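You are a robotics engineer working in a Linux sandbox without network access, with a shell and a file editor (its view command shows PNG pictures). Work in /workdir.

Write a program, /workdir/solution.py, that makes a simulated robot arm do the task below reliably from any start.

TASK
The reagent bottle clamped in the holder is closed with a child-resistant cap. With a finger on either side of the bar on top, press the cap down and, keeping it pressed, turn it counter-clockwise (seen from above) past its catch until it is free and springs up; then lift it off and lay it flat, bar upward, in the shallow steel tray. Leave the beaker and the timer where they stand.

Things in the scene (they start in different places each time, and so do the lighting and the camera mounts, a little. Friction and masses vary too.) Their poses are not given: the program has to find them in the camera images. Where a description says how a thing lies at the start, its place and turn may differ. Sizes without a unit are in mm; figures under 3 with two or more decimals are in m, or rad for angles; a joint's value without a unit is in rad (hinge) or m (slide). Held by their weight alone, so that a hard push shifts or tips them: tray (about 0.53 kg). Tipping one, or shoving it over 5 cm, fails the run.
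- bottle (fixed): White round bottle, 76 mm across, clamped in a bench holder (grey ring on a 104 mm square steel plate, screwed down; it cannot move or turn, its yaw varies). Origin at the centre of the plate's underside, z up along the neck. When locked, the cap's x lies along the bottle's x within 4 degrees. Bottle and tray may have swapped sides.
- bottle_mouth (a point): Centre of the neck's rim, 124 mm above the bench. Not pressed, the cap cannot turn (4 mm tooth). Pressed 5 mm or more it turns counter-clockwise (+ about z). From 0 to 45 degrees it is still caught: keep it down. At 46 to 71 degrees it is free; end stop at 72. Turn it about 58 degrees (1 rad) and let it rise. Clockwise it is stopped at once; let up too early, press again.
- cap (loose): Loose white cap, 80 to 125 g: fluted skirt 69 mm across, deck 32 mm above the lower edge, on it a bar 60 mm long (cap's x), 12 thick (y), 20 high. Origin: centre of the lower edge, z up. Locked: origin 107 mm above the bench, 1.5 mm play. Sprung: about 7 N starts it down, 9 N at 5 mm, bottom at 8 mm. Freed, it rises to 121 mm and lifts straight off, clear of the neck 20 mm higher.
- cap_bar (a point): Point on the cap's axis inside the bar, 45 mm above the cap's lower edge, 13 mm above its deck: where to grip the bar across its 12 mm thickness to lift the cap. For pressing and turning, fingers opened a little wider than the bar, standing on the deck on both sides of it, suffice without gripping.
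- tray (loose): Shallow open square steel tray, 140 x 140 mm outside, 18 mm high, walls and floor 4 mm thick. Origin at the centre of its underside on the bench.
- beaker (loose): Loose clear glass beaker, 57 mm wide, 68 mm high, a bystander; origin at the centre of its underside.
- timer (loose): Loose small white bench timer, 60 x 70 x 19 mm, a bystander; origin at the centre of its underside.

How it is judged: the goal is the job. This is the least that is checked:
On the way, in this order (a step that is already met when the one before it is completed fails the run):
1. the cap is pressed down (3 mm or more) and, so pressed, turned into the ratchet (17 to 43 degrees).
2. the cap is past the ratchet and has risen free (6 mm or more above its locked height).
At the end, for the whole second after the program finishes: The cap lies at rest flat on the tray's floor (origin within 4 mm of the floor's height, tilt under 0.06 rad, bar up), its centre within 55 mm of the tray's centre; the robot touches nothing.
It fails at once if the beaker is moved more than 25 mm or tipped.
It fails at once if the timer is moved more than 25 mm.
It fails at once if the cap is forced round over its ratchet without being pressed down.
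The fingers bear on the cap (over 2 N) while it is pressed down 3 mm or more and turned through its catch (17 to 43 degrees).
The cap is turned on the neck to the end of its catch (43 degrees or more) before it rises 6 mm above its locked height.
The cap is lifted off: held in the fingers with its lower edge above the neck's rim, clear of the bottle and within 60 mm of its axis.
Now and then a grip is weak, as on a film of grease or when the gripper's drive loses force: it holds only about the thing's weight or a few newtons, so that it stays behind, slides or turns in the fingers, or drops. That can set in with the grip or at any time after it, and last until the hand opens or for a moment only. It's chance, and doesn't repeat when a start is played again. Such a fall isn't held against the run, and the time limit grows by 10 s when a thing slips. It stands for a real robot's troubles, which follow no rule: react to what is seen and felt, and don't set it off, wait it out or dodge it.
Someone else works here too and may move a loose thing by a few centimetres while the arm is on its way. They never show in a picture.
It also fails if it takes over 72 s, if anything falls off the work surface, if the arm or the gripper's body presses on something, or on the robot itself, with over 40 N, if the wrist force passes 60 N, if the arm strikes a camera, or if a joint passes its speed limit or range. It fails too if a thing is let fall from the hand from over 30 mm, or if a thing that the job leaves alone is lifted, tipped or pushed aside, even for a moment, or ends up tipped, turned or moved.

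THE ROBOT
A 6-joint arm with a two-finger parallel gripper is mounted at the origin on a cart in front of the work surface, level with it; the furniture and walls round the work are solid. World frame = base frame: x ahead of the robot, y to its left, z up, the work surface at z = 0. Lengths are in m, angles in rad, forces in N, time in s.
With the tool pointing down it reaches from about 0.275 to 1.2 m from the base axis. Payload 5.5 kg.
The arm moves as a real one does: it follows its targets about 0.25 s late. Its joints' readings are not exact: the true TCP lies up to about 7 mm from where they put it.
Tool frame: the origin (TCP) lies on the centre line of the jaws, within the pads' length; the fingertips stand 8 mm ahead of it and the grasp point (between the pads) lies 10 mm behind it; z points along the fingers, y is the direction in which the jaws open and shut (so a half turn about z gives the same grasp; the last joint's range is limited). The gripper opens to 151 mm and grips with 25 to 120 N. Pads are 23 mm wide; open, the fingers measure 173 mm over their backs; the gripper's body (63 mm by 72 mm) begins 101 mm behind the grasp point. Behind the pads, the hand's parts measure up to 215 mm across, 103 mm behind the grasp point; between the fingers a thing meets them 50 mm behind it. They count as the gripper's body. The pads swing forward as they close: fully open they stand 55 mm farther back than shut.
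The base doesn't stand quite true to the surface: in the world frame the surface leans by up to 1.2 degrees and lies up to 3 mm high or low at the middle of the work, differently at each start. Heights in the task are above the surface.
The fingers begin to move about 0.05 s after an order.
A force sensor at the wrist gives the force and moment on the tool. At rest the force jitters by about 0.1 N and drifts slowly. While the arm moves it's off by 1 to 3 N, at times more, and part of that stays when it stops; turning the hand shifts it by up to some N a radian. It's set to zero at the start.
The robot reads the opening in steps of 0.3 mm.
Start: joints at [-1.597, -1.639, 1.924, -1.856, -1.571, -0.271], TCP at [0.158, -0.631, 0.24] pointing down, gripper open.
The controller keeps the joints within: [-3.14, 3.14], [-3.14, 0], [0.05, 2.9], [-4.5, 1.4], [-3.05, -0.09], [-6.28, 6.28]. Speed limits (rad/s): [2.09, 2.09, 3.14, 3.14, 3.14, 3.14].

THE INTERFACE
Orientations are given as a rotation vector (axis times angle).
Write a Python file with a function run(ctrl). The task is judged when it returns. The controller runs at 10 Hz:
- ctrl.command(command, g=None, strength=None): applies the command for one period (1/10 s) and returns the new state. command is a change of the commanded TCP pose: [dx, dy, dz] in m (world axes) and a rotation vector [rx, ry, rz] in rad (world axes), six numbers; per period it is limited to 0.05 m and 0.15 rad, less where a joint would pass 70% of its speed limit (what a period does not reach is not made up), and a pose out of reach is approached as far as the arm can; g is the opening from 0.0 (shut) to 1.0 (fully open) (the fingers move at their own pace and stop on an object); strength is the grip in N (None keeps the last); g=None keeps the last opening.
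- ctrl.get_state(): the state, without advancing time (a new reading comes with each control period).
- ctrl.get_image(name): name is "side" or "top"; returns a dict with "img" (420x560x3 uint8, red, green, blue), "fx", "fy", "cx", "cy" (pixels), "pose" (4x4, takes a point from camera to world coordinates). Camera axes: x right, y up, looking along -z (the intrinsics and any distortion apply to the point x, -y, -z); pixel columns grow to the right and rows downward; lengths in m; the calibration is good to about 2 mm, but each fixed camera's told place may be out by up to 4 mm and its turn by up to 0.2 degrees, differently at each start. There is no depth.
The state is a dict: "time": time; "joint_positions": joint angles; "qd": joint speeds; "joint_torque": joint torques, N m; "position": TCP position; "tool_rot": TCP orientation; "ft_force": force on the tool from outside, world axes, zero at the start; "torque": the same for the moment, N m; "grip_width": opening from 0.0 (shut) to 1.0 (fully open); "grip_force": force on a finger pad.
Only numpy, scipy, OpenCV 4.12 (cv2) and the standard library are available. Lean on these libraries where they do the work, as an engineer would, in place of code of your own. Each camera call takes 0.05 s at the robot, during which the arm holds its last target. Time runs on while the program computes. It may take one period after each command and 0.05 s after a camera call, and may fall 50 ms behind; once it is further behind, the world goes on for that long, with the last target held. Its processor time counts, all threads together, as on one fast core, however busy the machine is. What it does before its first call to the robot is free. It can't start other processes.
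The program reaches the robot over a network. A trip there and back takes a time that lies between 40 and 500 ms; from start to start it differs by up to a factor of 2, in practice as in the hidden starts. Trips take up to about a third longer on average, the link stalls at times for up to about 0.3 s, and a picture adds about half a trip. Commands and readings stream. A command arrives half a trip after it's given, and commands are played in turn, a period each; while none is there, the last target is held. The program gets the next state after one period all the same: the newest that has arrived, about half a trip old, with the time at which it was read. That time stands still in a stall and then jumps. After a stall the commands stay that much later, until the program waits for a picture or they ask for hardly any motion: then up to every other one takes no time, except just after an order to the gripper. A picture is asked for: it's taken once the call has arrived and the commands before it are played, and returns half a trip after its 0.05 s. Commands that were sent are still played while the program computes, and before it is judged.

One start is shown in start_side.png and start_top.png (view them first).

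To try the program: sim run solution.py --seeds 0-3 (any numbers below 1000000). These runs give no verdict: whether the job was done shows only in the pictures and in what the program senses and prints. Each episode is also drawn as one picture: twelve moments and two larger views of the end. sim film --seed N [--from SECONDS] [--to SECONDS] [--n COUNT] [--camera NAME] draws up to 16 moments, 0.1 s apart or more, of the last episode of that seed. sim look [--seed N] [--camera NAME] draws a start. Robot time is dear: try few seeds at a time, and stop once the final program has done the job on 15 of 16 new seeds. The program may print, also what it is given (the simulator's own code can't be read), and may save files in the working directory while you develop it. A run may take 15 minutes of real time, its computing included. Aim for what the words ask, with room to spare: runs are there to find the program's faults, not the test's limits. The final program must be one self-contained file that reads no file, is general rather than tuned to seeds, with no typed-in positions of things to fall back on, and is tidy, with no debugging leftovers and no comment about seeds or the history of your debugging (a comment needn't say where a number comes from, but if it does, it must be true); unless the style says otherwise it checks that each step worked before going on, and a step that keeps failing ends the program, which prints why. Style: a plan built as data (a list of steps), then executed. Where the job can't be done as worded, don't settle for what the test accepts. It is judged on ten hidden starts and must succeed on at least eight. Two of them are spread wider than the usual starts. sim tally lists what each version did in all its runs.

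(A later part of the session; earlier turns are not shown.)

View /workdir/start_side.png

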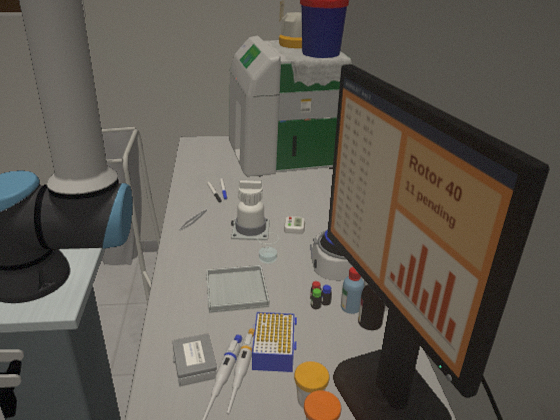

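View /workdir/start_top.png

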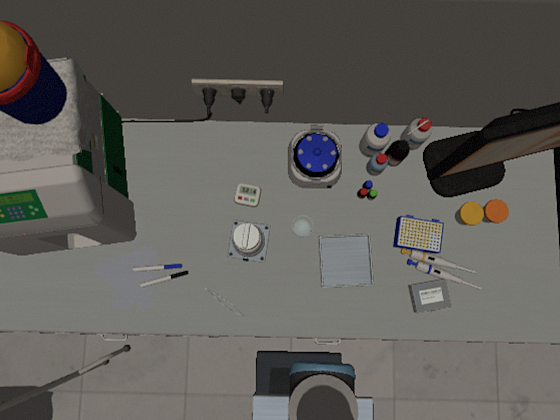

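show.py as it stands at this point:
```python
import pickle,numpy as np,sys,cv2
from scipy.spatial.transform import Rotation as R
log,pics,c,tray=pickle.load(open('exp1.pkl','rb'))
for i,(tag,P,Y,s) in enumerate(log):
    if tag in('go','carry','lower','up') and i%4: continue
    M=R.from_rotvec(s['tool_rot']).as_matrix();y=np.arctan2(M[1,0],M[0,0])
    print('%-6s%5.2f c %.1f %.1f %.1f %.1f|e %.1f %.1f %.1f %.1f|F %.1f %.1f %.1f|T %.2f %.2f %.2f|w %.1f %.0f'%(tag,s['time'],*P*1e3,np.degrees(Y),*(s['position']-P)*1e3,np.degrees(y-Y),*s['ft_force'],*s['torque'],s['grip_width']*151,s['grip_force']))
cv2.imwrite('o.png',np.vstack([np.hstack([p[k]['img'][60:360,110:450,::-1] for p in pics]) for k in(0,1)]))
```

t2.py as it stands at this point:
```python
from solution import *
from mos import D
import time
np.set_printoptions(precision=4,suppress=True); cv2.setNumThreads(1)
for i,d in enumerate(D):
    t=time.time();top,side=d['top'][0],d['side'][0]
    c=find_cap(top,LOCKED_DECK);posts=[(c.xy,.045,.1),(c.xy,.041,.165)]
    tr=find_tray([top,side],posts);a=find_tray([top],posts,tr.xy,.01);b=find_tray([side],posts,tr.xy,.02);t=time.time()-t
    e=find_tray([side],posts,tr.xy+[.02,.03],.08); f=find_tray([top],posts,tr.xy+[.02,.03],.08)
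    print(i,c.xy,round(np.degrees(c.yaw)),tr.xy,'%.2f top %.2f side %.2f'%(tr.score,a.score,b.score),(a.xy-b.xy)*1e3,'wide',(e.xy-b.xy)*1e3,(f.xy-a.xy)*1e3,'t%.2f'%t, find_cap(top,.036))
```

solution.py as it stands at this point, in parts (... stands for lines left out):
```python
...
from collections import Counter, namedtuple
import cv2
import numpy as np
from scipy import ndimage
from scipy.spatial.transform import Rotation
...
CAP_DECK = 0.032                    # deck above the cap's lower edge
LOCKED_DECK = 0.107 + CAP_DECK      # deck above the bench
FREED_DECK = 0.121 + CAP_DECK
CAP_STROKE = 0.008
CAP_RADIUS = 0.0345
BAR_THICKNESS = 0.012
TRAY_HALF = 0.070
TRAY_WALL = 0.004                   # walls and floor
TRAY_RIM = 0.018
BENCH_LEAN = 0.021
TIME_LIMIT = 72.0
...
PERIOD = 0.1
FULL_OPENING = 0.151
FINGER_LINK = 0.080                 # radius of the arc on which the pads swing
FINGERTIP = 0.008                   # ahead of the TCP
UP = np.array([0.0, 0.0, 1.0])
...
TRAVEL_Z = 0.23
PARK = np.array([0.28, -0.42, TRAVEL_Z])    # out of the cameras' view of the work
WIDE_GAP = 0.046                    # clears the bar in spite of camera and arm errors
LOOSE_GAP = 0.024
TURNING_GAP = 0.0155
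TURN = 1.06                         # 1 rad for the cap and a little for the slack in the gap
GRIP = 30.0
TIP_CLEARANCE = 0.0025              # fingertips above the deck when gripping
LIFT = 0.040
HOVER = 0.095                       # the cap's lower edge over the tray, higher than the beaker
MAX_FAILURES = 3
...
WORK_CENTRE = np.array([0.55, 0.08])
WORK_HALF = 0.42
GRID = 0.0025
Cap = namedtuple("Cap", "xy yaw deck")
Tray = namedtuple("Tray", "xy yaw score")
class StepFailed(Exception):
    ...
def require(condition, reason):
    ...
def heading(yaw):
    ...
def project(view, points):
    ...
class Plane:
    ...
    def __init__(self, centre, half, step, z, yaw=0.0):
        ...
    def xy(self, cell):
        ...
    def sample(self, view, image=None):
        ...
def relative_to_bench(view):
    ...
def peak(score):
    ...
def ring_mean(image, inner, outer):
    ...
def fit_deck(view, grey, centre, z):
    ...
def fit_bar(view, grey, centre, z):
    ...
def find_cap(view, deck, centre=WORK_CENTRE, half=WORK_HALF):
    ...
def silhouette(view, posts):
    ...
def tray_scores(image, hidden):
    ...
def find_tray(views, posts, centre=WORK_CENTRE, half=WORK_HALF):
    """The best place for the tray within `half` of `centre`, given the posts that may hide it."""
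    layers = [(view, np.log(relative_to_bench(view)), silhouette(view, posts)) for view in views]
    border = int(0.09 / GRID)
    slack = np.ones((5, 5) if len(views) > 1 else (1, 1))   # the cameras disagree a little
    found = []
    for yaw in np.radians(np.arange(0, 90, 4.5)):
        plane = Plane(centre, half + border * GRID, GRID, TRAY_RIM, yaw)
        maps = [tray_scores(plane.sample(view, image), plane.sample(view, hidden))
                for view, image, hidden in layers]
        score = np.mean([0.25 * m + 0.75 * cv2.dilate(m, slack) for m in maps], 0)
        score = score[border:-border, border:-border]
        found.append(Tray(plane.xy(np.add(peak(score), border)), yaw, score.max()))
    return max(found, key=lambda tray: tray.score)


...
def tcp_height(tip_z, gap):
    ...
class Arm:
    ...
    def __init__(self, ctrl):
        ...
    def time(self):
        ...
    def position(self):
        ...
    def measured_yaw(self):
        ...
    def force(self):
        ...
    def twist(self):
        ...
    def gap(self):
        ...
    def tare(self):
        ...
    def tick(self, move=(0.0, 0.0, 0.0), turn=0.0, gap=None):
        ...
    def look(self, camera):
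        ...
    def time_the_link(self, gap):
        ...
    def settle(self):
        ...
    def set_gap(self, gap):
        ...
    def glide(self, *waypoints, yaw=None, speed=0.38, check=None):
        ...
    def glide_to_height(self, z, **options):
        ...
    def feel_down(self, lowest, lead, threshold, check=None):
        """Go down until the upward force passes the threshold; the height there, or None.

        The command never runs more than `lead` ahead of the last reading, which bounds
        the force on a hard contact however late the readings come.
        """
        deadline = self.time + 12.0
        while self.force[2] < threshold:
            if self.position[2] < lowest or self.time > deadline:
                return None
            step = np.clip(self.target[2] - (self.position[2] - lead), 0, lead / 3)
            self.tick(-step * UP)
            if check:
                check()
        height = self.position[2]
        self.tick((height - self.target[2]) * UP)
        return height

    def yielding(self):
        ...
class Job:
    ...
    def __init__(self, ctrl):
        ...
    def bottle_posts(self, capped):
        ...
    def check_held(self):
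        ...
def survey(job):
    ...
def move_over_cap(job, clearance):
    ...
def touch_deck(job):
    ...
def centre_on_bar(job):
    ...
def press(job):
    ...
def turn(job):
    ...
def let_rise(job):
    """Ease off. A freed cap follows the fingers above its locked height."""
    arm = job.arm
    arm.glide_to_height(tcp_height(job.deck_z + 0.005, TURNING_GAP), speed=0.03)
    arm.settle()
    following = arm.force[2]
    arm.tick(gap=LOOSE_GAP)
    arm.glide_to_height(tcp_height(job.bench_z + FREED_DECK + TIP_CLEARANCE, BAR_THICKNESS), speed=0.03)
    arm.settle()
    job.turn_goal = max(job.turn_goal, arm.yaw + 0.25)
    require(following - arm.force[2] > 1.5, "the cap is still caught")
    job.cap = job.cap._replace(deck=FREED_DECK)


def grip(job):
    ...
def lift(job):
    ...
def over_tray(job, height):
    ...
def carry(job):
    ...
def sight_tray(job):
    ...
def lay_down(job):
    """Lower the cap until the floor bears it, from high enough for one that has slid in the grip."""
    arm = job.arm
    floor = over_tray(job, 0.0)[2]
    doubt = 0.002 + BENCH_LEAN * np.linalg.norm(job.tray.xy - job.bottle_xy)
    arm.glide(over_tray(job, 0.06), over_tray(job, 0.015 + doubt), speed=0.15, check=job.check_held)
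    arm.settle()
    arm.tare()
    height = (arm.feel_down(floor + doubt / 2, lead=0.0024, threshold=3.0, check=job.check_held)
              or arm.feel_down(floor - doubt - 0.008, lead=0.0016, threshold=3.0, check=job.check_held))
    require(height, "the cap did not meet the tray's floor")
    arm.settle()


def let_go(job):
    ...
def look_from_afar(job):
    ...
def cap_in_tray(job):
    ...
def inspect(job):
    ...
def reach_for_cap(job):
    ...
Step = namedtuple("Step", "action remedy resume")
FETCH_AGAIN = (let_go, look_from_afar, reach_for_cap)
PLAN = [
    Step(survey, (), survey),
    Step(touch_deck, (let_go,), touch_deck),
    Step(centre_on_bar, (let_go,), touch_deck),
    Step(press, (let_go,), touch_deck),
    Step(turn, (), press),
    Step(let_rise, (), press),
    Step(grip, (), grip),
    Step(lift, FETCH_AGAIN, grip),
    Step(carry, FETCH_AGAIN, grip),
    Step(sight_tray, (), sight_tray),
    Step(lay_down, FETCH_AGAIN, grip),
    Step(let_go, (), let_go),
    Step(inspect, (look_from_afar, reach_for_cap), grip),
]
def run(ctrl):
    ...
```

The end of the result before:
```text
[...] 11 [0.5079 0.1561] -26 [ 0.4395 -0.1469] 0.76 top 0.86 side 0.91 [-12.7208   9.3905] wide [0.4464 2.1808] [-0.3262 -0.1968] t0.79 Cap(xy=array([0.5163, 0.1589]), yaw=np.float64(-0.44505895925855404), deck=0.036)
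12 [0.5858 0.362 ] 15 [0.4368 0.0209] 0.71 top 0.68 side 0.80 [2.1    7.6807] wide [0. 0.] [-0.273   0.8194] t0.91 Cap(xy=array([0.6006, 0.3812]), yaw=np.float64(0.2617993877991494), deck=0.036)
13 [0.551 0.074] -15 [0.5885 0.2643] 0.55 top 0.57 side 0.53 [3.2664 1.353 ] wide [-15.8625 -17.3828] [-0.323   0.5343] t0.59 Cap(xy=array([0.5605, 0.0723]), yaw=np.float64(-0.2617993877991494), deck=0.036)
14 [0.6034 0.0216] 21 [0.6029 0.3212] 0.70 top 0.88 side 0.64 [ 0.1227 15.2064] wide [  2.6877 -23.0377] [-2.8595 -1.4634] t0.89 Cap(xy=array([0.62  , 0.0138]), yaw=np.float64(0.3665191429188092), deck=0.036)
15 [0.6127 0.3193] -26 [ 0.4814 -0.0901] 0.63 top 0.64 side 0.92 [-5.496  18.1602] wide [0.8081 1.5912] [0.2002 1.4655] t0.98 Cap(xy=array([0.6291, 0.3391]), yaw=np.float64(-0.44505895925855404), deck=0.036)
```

```bash
cd /workdir; python3 - <<'E'
s=open('solution.py').read()
old=s[s.index("        plane = Plane(centre, half + border * GRID, GRID, TRAY_RIM, yaw)"):s.index("        score = np.mean([0.25")]
new='''        rim, foot = (Plane(centre, half + border * GRID, GRID, z, yaw) for z in (TRAY_RIM, TRAY_WALL / 2))
        maps = [np.mean([tray_scores(plane.sample(view, image), plane.sample(view, hidden))
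                         for plane in (rim, foot)], 0) for view, image, hidden in layers]
'''
s=s.replace(old,new).replace("Tray(plane.xy(np.add","Tray(rim.xy(np.add")
open('solution.py','w').write(s)
E
sed -i 's/, find_cap(top,.036))/)/' t2.py; python3 t2.py
```

```text
0 [0.5923 0.232 ] -27 [ 0.565  -0.0948] 0.75 top 0.71 side 0.79 [2.0781 2.8603] wide [-0.3903 -1.0723] [ 2.079  -0.6812] t1.39
1 [ 0.6213 -0.0391] 26 [0.5323 0.1742] 0.64 top 0.76 side 0.55 [-6.6923 10.5576] wide [2.6925 1.2694] [-0.1921 -3.5191] t1.10
2 [0.5551 0.1051] -24 [ 0.5041 -0.0634] 0.76 top 0.71 side 0.85 [-2.706   6.5328] wide [-0.323   0.5343] [ 1.9867 -0.4224] t1.73
3 [ 0.5805 -0.0799] 4 [0.4608 0.0834] 0.76 top 0.70 side 0.93 [-2.6799  8.5424] wide [-0.3252 -1.1149] [-0.3262 -0.1968] t1.48
4 [0.572 0.225] -24 [0.5731 0.005 ] 0.75 top 0.71 side 0.85 [-6.1255  6.6127] wide [0.2584 1.316 ] [0.2584 1.316 ] t1.22
5 [ 0.4139 -0.1439] -12 [0.5158 0.1672] 0.73 top 0.69 side 0.79 [-3.2664 -1.353 ] wide [-0.323   0.5343] [ 1.9867 -0.4224] t1.24
6 [0.5979 0.2133] -9 [0.4794 0.0178] 0.61 top 0.45 side 0.83 [-3.6425 -7.0166] wide [0.1006 0.2466] [-2.7598 -1.8315] t1.07
7 [0.4969 0.0469] -16 [0.5426 0.2564] 0.57 top 0.72 side 0.48 [-5.0575 -9.3149] wide [-1.5868  3.8616] [ 1.5269 -0.1454] t1.17
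8 [0.5387 0.1999] 15 [ 0.5574 -0.0485] 0.75 top 0.87 side 0.66 [-4.5704  3.0565] wide [0.1006 0.2466] [ 0.004  -1.0268] t1.14
9 [0.5708 0.0547] 15 [0.5345 0.2248] 0.56 top 0.64 side 0.49 [9.5106 3.0902] wide [0.7988 0.1033] [0.7988 0.1033] t1.11
10 [0.5352 0.1391] -20 [ 0.4903 -0.0783] 0.73 top 0.81 side 0.66 [ 3.7338 -4.036 ] wide [-0.904 -0.729] [-4.729   0.9358] t1.12
11 [0.5079 0.1561] -26 [ 0.4395 -0.1469] 0.73 top 0.80 side 0.78 [-11.8882   3.8627] wide [-0.3262 -0.1968] [-0.3262 -0.1968] t1.17
12 [0.5858 0.362 ] 15 [0.4368 0.0209] 0.72 top 0.67 side 0.80 [1.9039 7.673 ] wide [-0.273   0.8194] [-0.273   0.8194] t1.10
13 [0.551 0.074] -15 [0.5871 0.2676] 0.53 top 0.57 side 0.51 [10.1955 -1.5171] wide [-0.323   0.5343] [-0.323   0.5343] t1.07
14 [0.6034 0.0216] 21 [0.6054 0.3216] 0.68 top 0.86 side 0.62 [ 0.5138 12.7372] wide [-0.3903 -1.0723] [-0.3903 -1.0723] t1.26
15 [0.6127 0.3193] -26 [ 0.4791 -0.0875] 0.62 top 0.64 side 0.79 [-6.0601 13.3936] wide [-0.2905 -2.2226] [0.2002 1.4655] t1.22
```

```bash
cd /workdir; cat solution.py rec.py > dev.py; sim run dev.py --seeds 5; sim run dev.py --seeds 13
cat > show.py <<'E'
import pickle,numpy as np,sys,cv2
from scipy.spatial.transform import Rotation as R
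log,pics=pickle.load(open('data/r%s.pkl'%sys.argv[1],'rb'))
t0,t1,n=float(sys.argv[2]),float(sys.argv[3]),int(sys.argv[4])
for i,(tag,P,Y,s,f0) in enumerate(log):
    if i%n or not t0<=s['time']<=t1: continue
    M=R.from_rotvec(s['tool_rot']).as_matrix();y=np.arctan2(M[1,0],M[0,0])
    print('%-18s%5.2f c %.1f %.1f %.1f %.0f|e %.1f %.1f %.1f %.0f|F %.1f %.1f %.1f|T %.2f|w %.1f %.0f'%(tag[:18],s['time'],*P*1e3,np.degrees(Y),*(s['position']-P)*1e3,np.degrees(y-Y),*(s['ft_force']-f0),s['torque'][2],s['grip_width']*151,s['grip_force']))
E
```

```text
seed 5: ran (39.58 s, 0.78 s of it while the program computed)
  peaks (forces smoothed over 0.04 s; joint_speed as a share of its limit): {'wrist_N': 20.88, 'joint_speed': 0.44}
  printed:
      1.8 s  survey
      8.9 s  touch_deck
     11.7 s  centre_on_bar
     15.1 s  press
     18.6 s  turn
     21.3 s  let_rise
     21.8 s  grip
     23.3 s  lift
     26.2 s  carry
     26.5 s  sight_tray
     32.6 s  lay_down
     34.3 s  let_go
    the cap lies 6 mm from the tray's centre
     38.2 s  inspect
    done
    key 411041 delay 0.20 bench_z -1.7 bottle [ 0.414 -0.144] off [-0.00075512 -0.00356357  0.04227866] Tray(xy=array([0.51482225, 0.16492659]), yaw=np.float64(1.1780972450961724), score=np.float32(0.7108269))
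seed 5 drawn, picture: /workdir/pics/film_20_5.png
1 run
seed 13: ran (40.27 s, 1.33 s of it while the program computed)
  peaks (forces smoothed over 0.04 s; joint_speed as a share of its limit): {'wrist_N': 21.99, 'joint_speed': 0.43}; upsets: ['tray was moved 32 mm at 6.1 s']
  printed:
      2.0 s  survey
      9.7 s  touch_deck
     12.5 s  centre_on_bar
     16.0 s  press
     19.5 s  turn
     22.3 s  let_rise
     22.8 s  grip
     24.2 s  lift
     26.4 s  carry
     26.7 s  sight_tray
     33.0 s  lay_down
     34.6 s  let_go
    the cap lies 7 mm from the tray's centre
     38.8 s  inspect
    done
    key 453146 delay 0.20 bench_z 4.6 bottle [0.551 0.074] off [-0.00098078 -0.00262764  0.0422788 ] Tray(xy=array([0.56543165, 0.24137879]), yaw=np.float64(1.1780972450961724), score=np.float32(0.57876253))
seed 13 drawn, picture: /workdir/pics/film_21_13.png
1 run
```

View /workdir/pics/film_21_13.png

```bash
cd /workdir; python3 show.py 411041 6 23 2;  python3 show.py 411041 30.5 33 1; python3 show.py 453146 9 20 3
```

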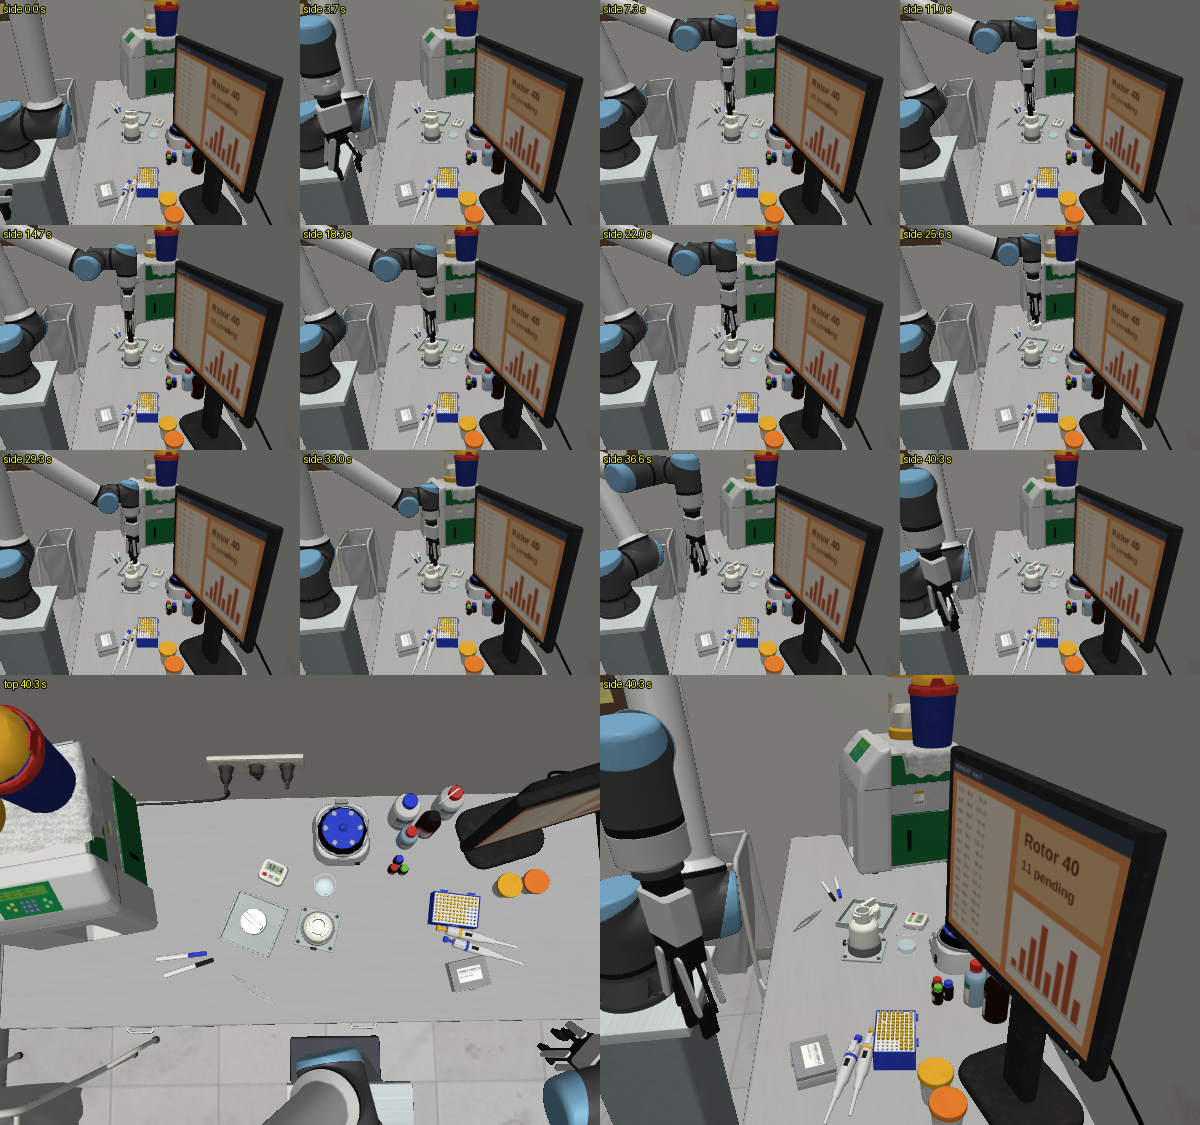

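```text
touch_deck:feel_do 6.17 c 413.9 -143.9 157.4 -12|e 0.0 -0.0 5.1 0|F -0.1 -0.3 0.3|T -0.00|w 46.1 0
touch_deck:feel_do 6.38 c 413.9 -143.9 155.0 -12|e -0.0 -0.0 4.4 0|F -0.4 0.4 0.1|T 0.00|w 46.1 0
touch_deck:feel_do 6.58 c 413.9 -143.9 152.3 -12|e 0.0 -0.0 4.9 0|F -0.2 0.3 0.5|T 0.00|w 46.1 0
touch_deck:feel_do 6.78 c 413.9 -143.9 150.2 -12|e 0.0 -0.0 4.6 0|F -0.7 0.0 0.3|T -0.00|w 46.1 0
touch_deck:feel_do 6.97 c 413.9 -143.9 147.6 -12|e 0.0 -0.0 4.9 0|F -0.4 0.6 -0.0|T -0.01|w 46.1 0
touch_deck:feel_do 7.17 c 413.9 -143.9 145.1 -12|e 0.0 0.0 4.8 0|F -1.1 0.3 0.4|T 0.01|w 46.1 0
touch_deck:feel_do 7.38 c 413.9 -143.9 142.8 -12|e -0.0 -0.0 4.7 0|F -0.4 0.1 0.2|T 0.01|w 46.1 0
touch_deck:feel_do 7.56 c 413.9 -143.9 140.2 -12|e -0.0 -0.0 5.0 0|F -0.6 0.5 0.4|T 0.00|w 46.1 0
touch_deck:feel_do 7.78 c 413.9 -143.9 137.8 -12|e 0.1 -0.0 4.9 0|F -1.3 2.6 6.0|T 0.03|w 46.1 3
touch_deck:glide   7.97 c 413.9 -143.9 144.5 -12|e 0.3 -0.2 -3.8 0|F -1.1 2.1 7.0|T 0.02|w 46.1 3
touch_deck:glide   8.10 c 413.9 -143.9 149.8 -12|e 0.3 -0.2 -9.4 0|F -1.0 1.8 6.9|T 0.01|w 46.1 3
touch_deck:settle  8.38 c 413.9 -143.9 149.8 -12|e 0.1 -0.0 -4.7 0|F -0.2 0.1 -0.3|T -0.01|w 46.1 0
touch_deck:settle  8.57 c 413.9 -143.9 149.8 -12|e 0.0 -0.0 -1.5 0|F 0.2 0.9 0.3|T -0.01|w 46.1 0
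touch_deck:settle  8.78 c 413.9 -143.9 149.8 -12|e 0.0 -0.0 -0.4 0|F -0.1 0.5 0.3|T -0.01|w 46.1 0
centre_on_bar:cent 8.97 c 413.9 -143.9 149.5 -12|e -0.0 0.0 0.1 0|F -0.1 -0.1 -0.2|T 0.01|w 46.1 0
centre_on_bar:cent 9.18 c 413.9 -143.9 149.5 -12|e -0.0 0.0 0.1 0|F 0.0 0.0 -0.3|T -0.00|w 42.2 0
centre_on_bar:cent 9.28 c 413.9 -143.9 149.5 -12|e -0.0 0.0 0.1 0|F -0.0 -0.1 -0.2|T -0.00|w 40.2 0
centre_on_bar:cent 9.57 c 413.9 -143.9 149.5 -12|e 0.0 0.0 0.2 0|F -0.0 0.0 -0.1|T 0.00|w 36.0 0
centre_on_bar:cent 9.78 c 413.9 -143.9 149.5 -12|e 0.0 0.0 0.2 -0|F -0.2 -0.1 -0.1|T -0.01|w 33.2 0
centre_on_bar:cent 9.97 c 413.9 -143.9 149.5 -12|e -0.0 0.0 0.2 -0|F 0.0 -0.2 -0.2|T -0.01|w 30.2 0
centre_on_bar:cent10.17 c 413.9 -143.9 149.5 -12|e -0.0 0.0 0.2 -0|F -0.0 -0.1 -0.1|T -0.01|w 26.5 0
centre_on_bar:cent10.38 c 413.9 -143.9 149.5 -12|e -0.0 0.0 0.1 -0|F 0.0 -0.2 -0.1|T -0.00|w 23.2 0
centre_on_bar:cent10.57 c 413.9 -143.9 149.5 -12|e -0.0 0.0 0.2 0|F -0.0 -0.2 -0.1|T -0.00|w 20.1 0
centre_on_bar:cent10.76 c 413.9 -143.9 149.5 -12|e 0.0 -0.3 0.3 -0|F -0.9 -3.2 1.9|T -0.03|w 16.8 2
centre_on_bar:glid10.96 c 413.2 -147.3 149.8 -12|e 0.7 3.1 0.1 -0|F 0.0 0.0 0.3|T -0.00|w 17.9 0
centre_on_bar:sett11.18 c 413.2 -147.3 149.8 -12|e 0.5 2.8 -0.1 -0|F 0.1 0.1 -0.3|T -0.01|w 18.4 0
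centre_on_bar:sett11.38 c 413.2 -147.3 149.8 -12|e 0.2 1.0 0.1 -0|F 0.1 0.1 -0.6|T -0.01|w 18.4 0
centre_on_bar:sett11.57 c 413.2 -147.3 149.8 -12|e 0.0 0.2 0.1 0|F 0.2 0.1 -0.4|T -0.01|w 18.4 0
press:press       11.75 c 413.2 -147.3 149.8 -12|e 0.0 0.1 0.2 0|F -0.1 0.0 -0.4|T 0.00|w 18.4 0
press:glide       11.97 c 413.2 -147.3 143.0 -12|e 0.0 -0.0 6.9 -0|F 0.1 0.2 -0.1|T -0.00|w 15.4 0
press:settle      12.18 c 413.2 -147.3 140.8 -12|e 0.0 -0.0 6.3 0|F 0.3 -0.4 0.1|T -0.01|w 15.4 0
press:settle      12.38 c 413.2 -147.3 140.8 -12|e 0.2 -0.2 2.5 0|F -1.6 1.2 6.9|T 0.02|w 15.4 4
press:settle      12.57 c 413.2 -147.3 140.8 -12|e 0.2 -0.2 1.1 0|F -2.1 1.4 7.4|T 0.02|w 15.4 4
press:settle      12.78 c 413.2 -147.3 140.8 -12|e 0.3 -0.2 0.7 0|F -2.0 1.2 7.9|T 0.02|w 15.4 4
press:feel_down   12.95 c 413.2 -147.3 139.7 -12|e 0.3 -0.2 1.7 0|F -2.1 1.4 7.8|T 0.02|w 15.4 4
press:feel_down   13.17 c 413.2 -147.3 139.5 -12|e 0.3 -0.2 1.4 0|F -2.2 1.6 7.7|T 0.03|w 15.6 4
press:feel_down   13.38 c 413.2 -147.3 139.0 -12|e 0.3 -0.2 1.5 0|F -2.1 1.5 7.9|T 0.02|w 15.6 4
press:feel_down   13.57 c 413.2 -147.3 138.5 -12|e 0.3 -0.2 1.5 0|F -2.4 1.5 8.3|T 0.02|w 15.6 4
press:feel_down   13.76 c 413.2 -147.3 138.1 -12|e 0.3 -0.2 1.5 0|F -2.0 1.4 8.2|T 0.02|w 15.6 4
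press:feel_down   13.97 c 413.2 -147.3 137.6 -12|e 0.3 -0.2 1.5 0|F -2.1 1.7 8.4|T 0.02|w 15.6 4
press:feel_down   14.18 c 413.2 -147.3 137.2 -12|e 0.3 -0.2 1.5 0|F -2.3 2.0 8.7|T 0.02|w 15.6 4
press:feel_down   14.37 c 413.2 -147.3 136.7 -12|e 0.3 -0.2 1.5 0|F -2.3 1.8 8.7|T 0.01|w 15.6 5
press:feel_down   14.57 c 413.2 -147.3 136.2 -12|e 0.3 -0.2 1.5 0|F -2.3 2.0 9.1|T 0.03|w 15.6 5
press:feel_down   14.78 c 413.2 -147.3 135.8 -12|e 0.3 -0.2 1.5 0|F -2.2 1.7 9.2|T 0.02|w 15.6 5
press:feel_down   14.95 c 413.2 -147.3 135.4 -12|e 0.4 -0.3 1.5 0|F -3.3 2.6 12.3|T 0.03|w 15.6 6
turn:turn         15.18 c 413.2 -147.3 137.0 -10|e 0.6 -0.4 -0.1 -2|F -3.8 3.0 16.0|T 0.04|w 15.6 8
turn:turn         15.26 c 413.1 -147.2 137.0 -6|e 0.6 -0.5 0.0 -6|F -2.4 1.6 11.1|T 0.00|w 15.6 6
turn:turn         15.57 c 413.1 -147.2 137.0 -2|e 0.7 -0.6 0.8 -7|F 0.0 -0.5 8.4|T -0.05|w 15.6 5
turn:turn         15.76 c 413.1 -147.2 137.0 2|e 0.6 -0.6 1.0 -8|F 0.0 -0.7 8.4|T -0.04|w 15.4 5
turn:turn         15.97 c 413.1 -147.2 137.0 6|e 0.6 -0.6 1.0 -8|F -0.3 -1.1 8.9|T -0.04|w 15.4 5
turn:turn         16.18 c 413.1 -147.2 137.0 10|e 0.6 -0.6 1.0 -8|F 0.1 -1.4 8.5|T -0.03|w 15.4 5
turn:turn         16.38 c 413.1 -147.2 137.0 14|e 0.6 -0.6 1.0 -8|F 0.6 -0.8 8.6|T -0.03|w 15.4 5
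turn:turn         16.57 c 413.1 -147.2 137.0 18|e 0.7 -0.6 1.1 -8|F 2.2 -0.8 7.7|T -0.08|w 15.4 4
turn:turn         16.77 c 413.1 -147.2 137.0 22|e 0.6 -0.7 1.1 -8|F -0.6 -2.2 9.8|T -0.03|w 15.4 5
turn:turn         16.98 c 413.1 -147.3 137.0 26|e 0.6 -0.7 1.0 -8|F 0.1 -2.5 9.5|T -0.05|w 15.4 5
turn:turn         17.18 c 413.1 -147.3 137.0 30|e 0.6 -0.7 1.1 -8|F 0.4 -3.4 8.9|T -0.05|w 15.4 5
turn:turn         17.37 c 413.1 -147.4 137.0 34|e 0.6 -0.7 1.1 -8|F -0.7 -3.2 9.5|T -0.04|w 15.4 5
turn:turn         17.57 c 413.1 -147.4 137.0 38|e 0.6 -0.7 1.1 -8|F -0.5 -3.5 8.9|T -0.03|w 15.4 5
turn:turn         17.77 c 413.1 -147.4 137.0 42|e 0.7 -0.7 1.1 -8|F 0.4 -2.0 7.7|T -0.02|w 15.4 5
turn:turn         17.97 c 413.1 -147.5 137.0 46|e 0.7 -0.6 1.1 -8|F 0.6 -1.4 8.1|T -0.03|w 15.4 5
turn:turn         18.15 c 413.1 -147.5 137.0 49|e 0.6 -0.7 1.1 -7|F -0.1 -3.5 9.0|T -0.05|w 15.4 5
turn:settle       18.38 c 413.1 -147.5 137.0 49|e 0.7 -1.0 1.2 -3|F 0.1 -4.3 8.7|T -0.08|w 15.4 5
turn:settle       18.57 c 413.1 -147.5 137.0 49|e 0.7 -1.0 1.3 -1|F 0.9 -5.5 8.5|T -0.07|w 15.4 5
let_rise:glide    18.77 c 413.1 -147.5 139.4 49|e 0.8 -1.1 -1.2 -0|F 0.6 -5.6 8.8|T -0.08|w 15.4 5
let_rise:glide    18.98 c 413.1 -147.5 144.9 49|e 0.7 -1.0 -6.1 -0|F 1.7 -6.3 6.2|T -0.01|w 15.4 4
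let_rise:glide    19.18 c 413.1 -147.5 149.3 49|e 0.6 -0.9 -7.7 -0|F 1.3 -4.6 4.8|T -0.00|w 15.4 3
let_rise:settle   19.38 c 413.1 -147.5 150.0 49|e 0.5 -0.7 -3.9 -0|F 1.9 -3.7 3.4|T -0.00|w 15.4 2
let_rise:settle   19.56 c 413.1 -147.5 150.0 49|e 0.4 -0.5 -0.9 -0|F 1.3 -3.1 3.3|T 0.02|w 15.4 2
let_rise:settle   19.77 c 413.1 -147.5 150.0 49|e 0.4 -0.5 0.3 -0|F 1.9 -3.0 2.9|T 0.01|w 15.4 1
let_rise:let_rise 19.98 c 413.1 -147.5 150.0 49|e 0.3 -0.4 0.6 -0|F 1.5 -3.0 3.1|T 0.01|w 15.4 2
let_rise:glide    20.18 c 413.1 -147.5 152.2 49|e 0.3 -0.4 -1.6 -0|F 1.8 -1.9 3.2|T 0.02|w 24.0 2
let_rise:glide    20.38 c 413.1 -147.5 157.1 49|e 0.3 -0.3 -6.0 -0|F 1.7 -1.9 2.8|T 0.01|w 24.0 2
let_rise:glide    20.57 c 413.1 -147.5 161.0 49|e 0.2 -0.3 -7.5 -0|F 1.5 -1.8 2.2|T 0.01|w 24.0 1
let_rise:settle   20.76 c 413.1 -147.5 161.6 49|e 0.1 -0.2 -4.3 -0|F 0.6 -1.7 0.4|T 0.03|w 24.0 0
let_rise:settle   20.98 c 413.1 -147.5 161.6 49|e 0.0 -0.0 -1.1 0|F -0.1 -0.6 0.1|T 0.02|w 24.0 0
let_rise:settle   21.17 c 413.1 -147.5 161.6 49|e -0.0 0.0 -0.2 0|F 0.3 -0.8 0.0|T 0.04|w 24.0 0
grip:set_gap      21.38 c 413.1 -147.5 161.6 49|e -0.0 0.0 0.1 0|F 0.1 0.3 -0.0|T 0.04|w 24.0 0
grip:settle       21.57 c 413.1 -147.5 161.6 49|e 0.0 -0.1 0.2 -0|F -0.5 -1.3 0.8|T 0.05|w 10.1 27
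grip:settle       21.77 c 413.1 -147.5 161.6 49|e 0.0 -0.1 0.2 -0|F 0.1 -0.8 0.3|T 0.03|w 9.8 32
lift:glide        21.98 c 413.1 -147.5 171.6 49|e 0.0 -0.1 -9.8 -0|F 0.2 -0.7 0.2|T 0.03|w 9.8 32
lift:glide        22.17 c 413.1 -147.5 191.6 49|e -0.1 0.0 -27.8 -0|F 0.2 0.5 -2.0|T 0.02|w 9.8 31
lift:glide        22.37 c 413.1 -147.5 201.6 49|e -0.1 0.1 -26.7 -0|F -0.1 0.9 -0.9|T 0.02|w 9.8 31
lift:settle       22.56 c 413.1 -147.5 201.6 49|e 0.1 -0.1 -11.6 -0|F 0.1 -0.9 -1.1|T 0.03|w 9.8 31
lift:settle       22.77 c 413.1 -147.5 201.6 49|e 0.1 -0.0 -2.6 0|F -0.2 0.7 -1.1|T 0.02|w 9.8 31
lift:settle       22.98 c 413.1 -147.5 201.6 49|e -0.0 0.0 -0.5 -0|F -0.2 0.5 -1.6|T 0.03|w 9.8 31
lay_down:feel_down30.52 c 511.7 162.3 55.9 49|e 0.0 0.0 1.9 -0|F 0.6 0.2 0.3|T 0.02|w 9.8 31
lay_down:feel_down30.62 c 511.7 162.3 55.4 49|e 0.0 0.0 1.9 0|F 0.4 0.3 0.5|T 0.01|w 9.8 31
lay_down:feel_down30.73 c 511.7 162.3 54.9 49|e 0.0 -0.0 1.9 -0|F 0.6 0.2 0.2|T 0.02|w 9.8 31
lay_down:feel_down30.82 c 511.7 162.3 54.4 49|e 0.0 0.0 1.9 0|F 0.3 0.1 0.3|T 0.02|w 9.8 31
lay_down:feel_down30.93 c 511.7 162.3 54.0 49|e -0.0 0.0 1.8 0|F 0.1 0.0 0.1|T 0.01|w 9.8 31
lay_down:feel_down31.02 c 511.7 162.3 53.4 49|e -0.0 0.0 1.9 0|F 0.6 -0.0 0.1|T 0.01|w 9.8 31
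lay_down:feel_down31.12 c 511.7 162.3 52.9 49|e 0.0 0.0 1.9 0|F 0.1 0.2 0.0|T 0.01|w 9.8 31
lay_down:feel_down31.23 c 511.7 162.3 52.4 49|e 0.0 0.0 1.9 0|F 0.3 -0.2 0.0|T 0.01|w 9.8 31
lay_down:feel_down31.32 c 511.7 162.3 51.9 49|e -0.0 0.0 1.9 -0|F 0.4 -0.1 0.1|T 0.02|w 9.8 31
lay_down:feel_down31.42 c 511.7 162.3 51.4 49|e 0.0 0.0 1.9 0|F 0.3 0.3 -0.1|T 0.02|w 9.8 31
lay_down:feel_down31.52 c 511.7 162.3 50.9 49|e 0.0 0.0 1.9 0|F 0.2 -0.2 0.1|T 0.03|w 9.8 31
lay_down:feel_down31.62 c 511.7 162.3 50.4 49|e -0.0 0.0 1.8 -0|F 0.1 -0.3 -0.0|T 0.03|w 9.8 31
lay_down:feel_down31.73 c 511.7 162.3 49.8 49|e 0.0 0.0 1.9 -0|F 0.2 -0.2 -0.3|T 0.03|w 9.8 31
lay_down:feel_down31.80 c 511.7 162.3 49.4 49|e -0.0 0.0 2.0 0|F -0.0 -0.1 0.0|T 0.03|w 9.8 31
lay_down:feel_down31.93 c 511.7 162.3 49.0 49|e 0.2 -0.1 2.0 -0|F -1.1 -1.2 6.5|T 0.07|w 9.8 32
lay_down:feel_down32.02 c 511.7 162.3 51.0 49|e 0.6 -0.1 -0.2 -0|F -2.6 -1.4 13.5|T 0.06|w 9.8 33
lay_down:settle   32.12 c 511.7 162.3 51.0 49|e 0.9 -0.0 -0.3 0|F -4.8 -1.2 20.4|T 0.05|w 9.8 34
lay_down:settle   32.23 c 511.7 162.3 51.0 49|e 1.1 -0.0 -0.3 0|F -3.2 -0.9 17.6|T 0.04|w 9.8 34
lay_down:settle   32.33 c 511.7 162.3 51.0 49|e 1.0 0.0 -0.1 -0|F 1.5 0.2 7.0|T 0.02|w 9.8 32
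lay_down:settle   32.41 c 511.7 162.3 51.0 49|e 0.8 0.0 -0.0 -0|F 1.1 -0.1 4.8|T 0.00|w 9.8 32
lay_down:settle   32.52 c 511.7 162.3 51.0 49|e 0.5 0.0 0.1 0|F 0.8 -0.1 3.8|T 0.01|w 9.8 32
lay_down:settle   32.62 c 511.7 162.3 51.0 49|e 0.4 0.0 0.1 -0|F 0.8 -0.1 3.2|T 0.01|w 9.8 32
let_go:set_gap    32.73 c 511.7 162.3 51.0 49|e 0.4 0.0 0.1 0|F 0.9 -0.2 2.8|T 0.02|w 9.8 32
let_go:settle     32.82 c 511.7 162.3 51.0 49|e 0.3 0.0 0.1 -0|F 0.7 -0.2 2.6|T 0.01|w 9.8 32
let_go:settle     32.92 c 511.7 162.3 51.0 49|e 0.1 0.0 -0.0 0|F 0.1 -0.4 0.8|T 0.03|w 22.9 0
touch_deck:settle  9.10 c 550.9 73.9 155.8 -15|e 0.2 -0.0 -6.9 -0|F -1.8 0.2 5.8|T -0.02|w 46.1 3
touch_deck:settle  9.42 c 550.9 73.9 155.8 -15|e 0.0 -0.0 -1.3 0|F 0.1 0.2 -0.2|T 0.01|w 46.1 0
touch_deck:settle  9.72 c 550.9 73.9 155.8 -15|e 0.0 -0.0 -0.2 -0|F 0.3 -0.0 -0.0|T -0.01|w 46.1 0
centre_on_bar:cent10.01 c 550.9 73.9 155.7 -15|e 0.0 0.0 0.1 0|F -0.0 0.1 -0.1|T 0.00|w 44.1 0
centre_on_bar:cent10.30 c 550.9 73.9 155.7 -15|e -0.0 0.0 0.1 0|F 0.0 0.1 -0.1|T 0.00|w 39.1 0
centre_on_bar:cent10.62 c 550.9 73.9 155.7 -15|e 0.0 0.0 0.1 0|F -0.1 0.1 -0.0|T -0.00|w 34.1 0
centre_on_bar:cent10.88 c 550.9 73.9 155.7 -15|e -0.0 0.0 0.1 0|F -0.0 0.1 -0.1|T -0.00|w 29.1 0
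centre_on_bar:cent11.22 c 550.9 73.9 155.7 -15|e -0.0 0.0 0.1 0|F 0.1 0.1 0.1|T -0.00|w 24.0 0
centre_on_bar:cent11.53 c 550.9 73.9 155.7 -15|e -0.0 0.0 0.1 0|F 0.0 0.3 -0.1|T -0.00|w 19.0 0
centre_on_bar:glid11.82 c 550.6 72.6 155.7 -15|e 0.3 0.9 0.1 -0|F -2.3 -5.3 2.5|T 0.05|w 14.0 3
centre_on_bar:sett12.12 c 550.3 71.3 155.8 -15|e 0.5 1.8 0.0 0|F 0.2 0.1 -0.2|T 0.00|w 17.0 0
centre_on_bar:sett12.43 c 550.3 71.3 155.8 -15|e 0.1 0.3 0.1 0|F -0.2 0.4 -0.1|T -0.01|w 17.0 0
press:glide       12.72 c 550.3 71.3 153.6 -15|e -0.0 0.0 2.4 0|F -0.2 0.4 -0.0|T -0.01|w 17.0 0
press:settle      13.02 c 550.3 71.3 146.8 -15|e 0.1 0.0 7.6 0|F -0.3 0.3 0.8|T -0.01|w 15.4 0
press:settle      13.32 c 550.3 71.3 146.8 -15|e 0.2 -0.0 1.8 0|F -3.5 -0.0 8.2|T 0.01|w 15.6 4
press:settle      13.51 c 550.3 71.3 146.8 -15|e 0.2 -0.0 0.9 0|F -3.9 -0.0 8.6|T 0.00|w 15.6 4
press:feel_down   13.92 c 550.3 71.3 146.3 -15|e 0.2 -0.0 1.1 0|F -3.9 0.2 8.9|T 0.01|w 15.6 4
press:feel_down   14.22 c 550.3 71.3 145.6 -15|e 0.2 -0.1 1.4 0|F -4.0 0.1 8.7|T 0.01|w 15.6 4
press:feel_down   14.52 c 550.3 71.3 144.8 -15|e 0.2 -0.0 1.5 0|F -3.9 0.3 8.8|T 0.01|w 15.6 4
press:feel_down   14.82 c 550.3 71.3 144.1 -15|e 0.2 -0.0 1.5 0|F -4.2 0.2 9.1|T 0.01|w 15.6 5
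press:feel_down   15.12 c 550.3 71.3 143.4 -15|e 0.2 -0.1 1.5 0|F -4.3 0.0 9.5|T 0.01|w 15.6 5
press:feel_down   15.43 c 550.3 71.3 142.7 -15|e 0.3 -0.1 1.5 0|F -4.2 0.3 9.8|T -0.00|w 15.6 5
press:feel_down   15.71 c 550.3 71.3 142.1 -15|e 0.3 -0.1 1.5 0|F -4.5 0.2 10.0|T 0.00|w 15.6 5
press:feel_down   16.02 c 550.3 71.3 143.2 -15|e 0.3 -0.1 -0.1 0|F -8.1 0.8 17.5|T -0.01|w 15.6 9
turn:turn         16.32 c 550.0 71.3 143.2 -9|e 0.6 -0.1 0.1 -5|F -3.4 -0.2 8.4|T -0.06|w 15.6 4
turn:turn         16.62 c 550.0 71.3 143.2 -3|e 0.7 -0.2 0.8 -7|F -0.7 0.1 8.8|T -0.07|w 15.6 4
turn:turn         16.93 c 550.0 71.3 143.2 3|e 0.8 -0.1 1.0 -8|F 1.3 0.0 9.7|T -0.05|w 15.6 4
turn:turn         17.22 c 550.0 71.3 143.2 9|e 0.8 -0.1 1.0 -8|F 0.3 0.7 9.6|T -0.06|w 15.6 4
turn:turn         17.52 c 550.0 71.3 143.2 15|e 0.8 -0.1 1.0 -8|F 0.3 -0.1 8.9|T -0.05|w 15.6 4
turn:turn         17.82 c 550.0 71.3 143.2 21|e 0.8 -0.1 1.0 -8|F -0.7 0.0 8.8|T -0.05|w 15.6 4
turn:turn         18.06 c 550.0 71.3 143.2 27|e 0.8 -0.1 0.9 -9|F 0.3 0.1 9.8|T -0.06|w 15.6 4
turn:turn         18.42 c 550.0 71.3 143.2 33|e 0.8 -0.1 0.9 -8|F 0.8 1.1 8.8|T -0.06|w 15.6 4
turn:turn         18.72 c 550.0 71.3 143.2 39|e 0.8 -0.1 0.9 -8|F 0.6 0.1 8.8|T -0.03|w 15.6 4
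turn:turn         19.02 c 550.0 71.3 143.2 45|e 0.8 -0.1 0.9 -8|F 0.5 -0.4 8.9|T -0.03|w 15.6 4
turn:settle       19.32 c 550.0 71.3 143.2 46|e 0.7 -0.1 0.9 -3|F 0.5 0.1 9.9|T -0.03|w 15.6 4
let_rise:glide    19.62 c 550.0 71.3 143.9 46|e 0.8 -0.1 0.3 -0|F 0.4 0.8 9.1|T -0.05|w 15.6 4
let_rise:glide    19.93 c 550.0 71.3 151.2 46|e 0.7 -0.1 -6.5 -0|F 0.5 0.5 8.8|T -0.04|w 15.6 4
```

```bash
cd /workdir; sed -i 's/floor + doubt \/ 2, lead=0.0024/floor + doubt, lead=0.0022/; s/0.008, lead=0.0016/0.008, lead=0.0014/; s/deadline = self.time + 12.0/deadline = self.time + 20.0/; s/job.deck_z + 0.005, TURNING_GAP/job.deck_z + 0.004, TURNING_GAP/' solution.py; cat solution.py rec.py > dev.py; sim run dev.py --seeds 20-25 | grep -vE ' s  [a-z_]+$'
```

```text
seed 20: ran (43.88 s, 1.21 s of it while the program computed)
  peaks (forces smoothed over 0.04 s; joint_speed as a share of its limit): {'wrist_N': 15.76, 'joint_speed': 0.46}; upsets: ['tray was moved 26 mm at 23.9 s']
  printed:
    the cap lies 4 mm from the tray's centre
    done
    key 424706 delay 0.18 bench_z 6.7 bottle [ 0.567 -0.11 ] off [-5.02647496e-05  4.23649974e-03  4.23750007e-02] Tray(xy=array([0.5136849 , 0.27873025]), yaw=np.float64(0.39269908169872414), score=np.float32(0.56654125))
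seed 21: ran (39.55 s, 1.2 s of it while the program computed)
  peaks (forces smoothed over 0.04 s; joint_speed as a share of its limit): {'wrist_N': 22.25, 'joint_speed': 0.46}
  printed:
    the cap lies 2 mm from the tray's centre
    done
    key 461355 delay 0.20 bench_z 5.6 bottle [0.558 0.299] off [-0.00228999 -0.00414344  0.04214428] Tray(xy=array([0.46982035, 0.01930631]), yaw=np.float64(1.2566370614359172), score=np.float32(0.7003043))
seed 22: ran (41.51 s, 1.86 s of it while the program computed)
  peaks (forces smoothed over 0.04 s; joint_speed as a share of its limit): {'wrist_N': 15.62, 'joint_speed': 0.41}
  printed:
    the cap lies 5 mm from the tray's centre
    done
    key 451116 delay 0.20 bench_z 3.6 bottle [0.502 0.042] off [ 5.73110138e-05 -2.58174576e-03  4.23309948e-02] Tray(xy=array([0.59996909, 0.23597464]), yaw=np.float64(0.23561944901923448), score=np.float32(0.7130593))
seed 23: ran (40.81 s, 1.02 s of it while the program computed)
  peaks (forces smoothed over 0.04 s; joint_speed as a share of its limit): {'wrist_N': 16.13, 'joint_speed': 0.38}; upsets: ['tray was moved 27 mm at 4.3 s']
  printed:
    the cap lies 3 mm from the tray's centre
    done
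    key 410030 delay 0.19 bench_z 7.2 bottle [0.654 0.115] off [0.00108445 0.00258799 0.04233438] Tray(xy=array([ 0.50419353, -0.0144154 ]), yaw=np.float64(1.335176877775662), score=np.float32(0.63814306))
seed 24: ran (37.2 s, 1.0 s of it while the program computed)
  peaks (forces smoothed over 0.04 s; joint_speed as a share of its limit): {'wrist_N': 16.08, 'joint_speed': 0.42}; upsets: ['tray was moved 35 mm at 22.9 s']
  printed:
    the cap lies 4 mm from the tray's centre
    done
    key 418224 delay 0.21 bench_z -0.4 bottle [ 0.427 -0.025] off [-7.19462352e-05 -1.05213950e-02  4.23151472e-02] Tray(xy=array([0.57501379, 0.22170589]), yaw=np.float64(1.2566370614359172), score=np.float32(0.62298745))
seed 25: ran (40.64 s, 1.0 s of it while the program computed)
  peaks (forces smoothed over 0.04 s; joint_speed as a share of its limit): {'wrist_N': 19.21, 'joint_speed': 0.45}
  printed:
    the cap lies 7 mm from the tray's centre
    done
    key 440806 delay 0.18 bench_z 5.6 bottle [0.495 0.199] off [-0.0002564   0.00028774  0.04221762] Tray(xy=array([ 0.41115745, -0.1127375 ]), yaw=np.float64(0.23561944901923448), score=np.float32(0.70891774))
seed 20 drawn, picture: /workdir/pics/film_27_20.png
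seed 21 drawn, picture: /workdir/pics/film_27_21.png
seed 22 drawn, picture: /workdir/pics/film_27_22.png
seed 23 drawn, picture: /workdir/pics/film_27_23.png
seed 24 drawn, picture: /workdir/pics/film_27_24.png
seed 25 drawn, picture: /workdir/pics/film_27_25.png
6 run
```

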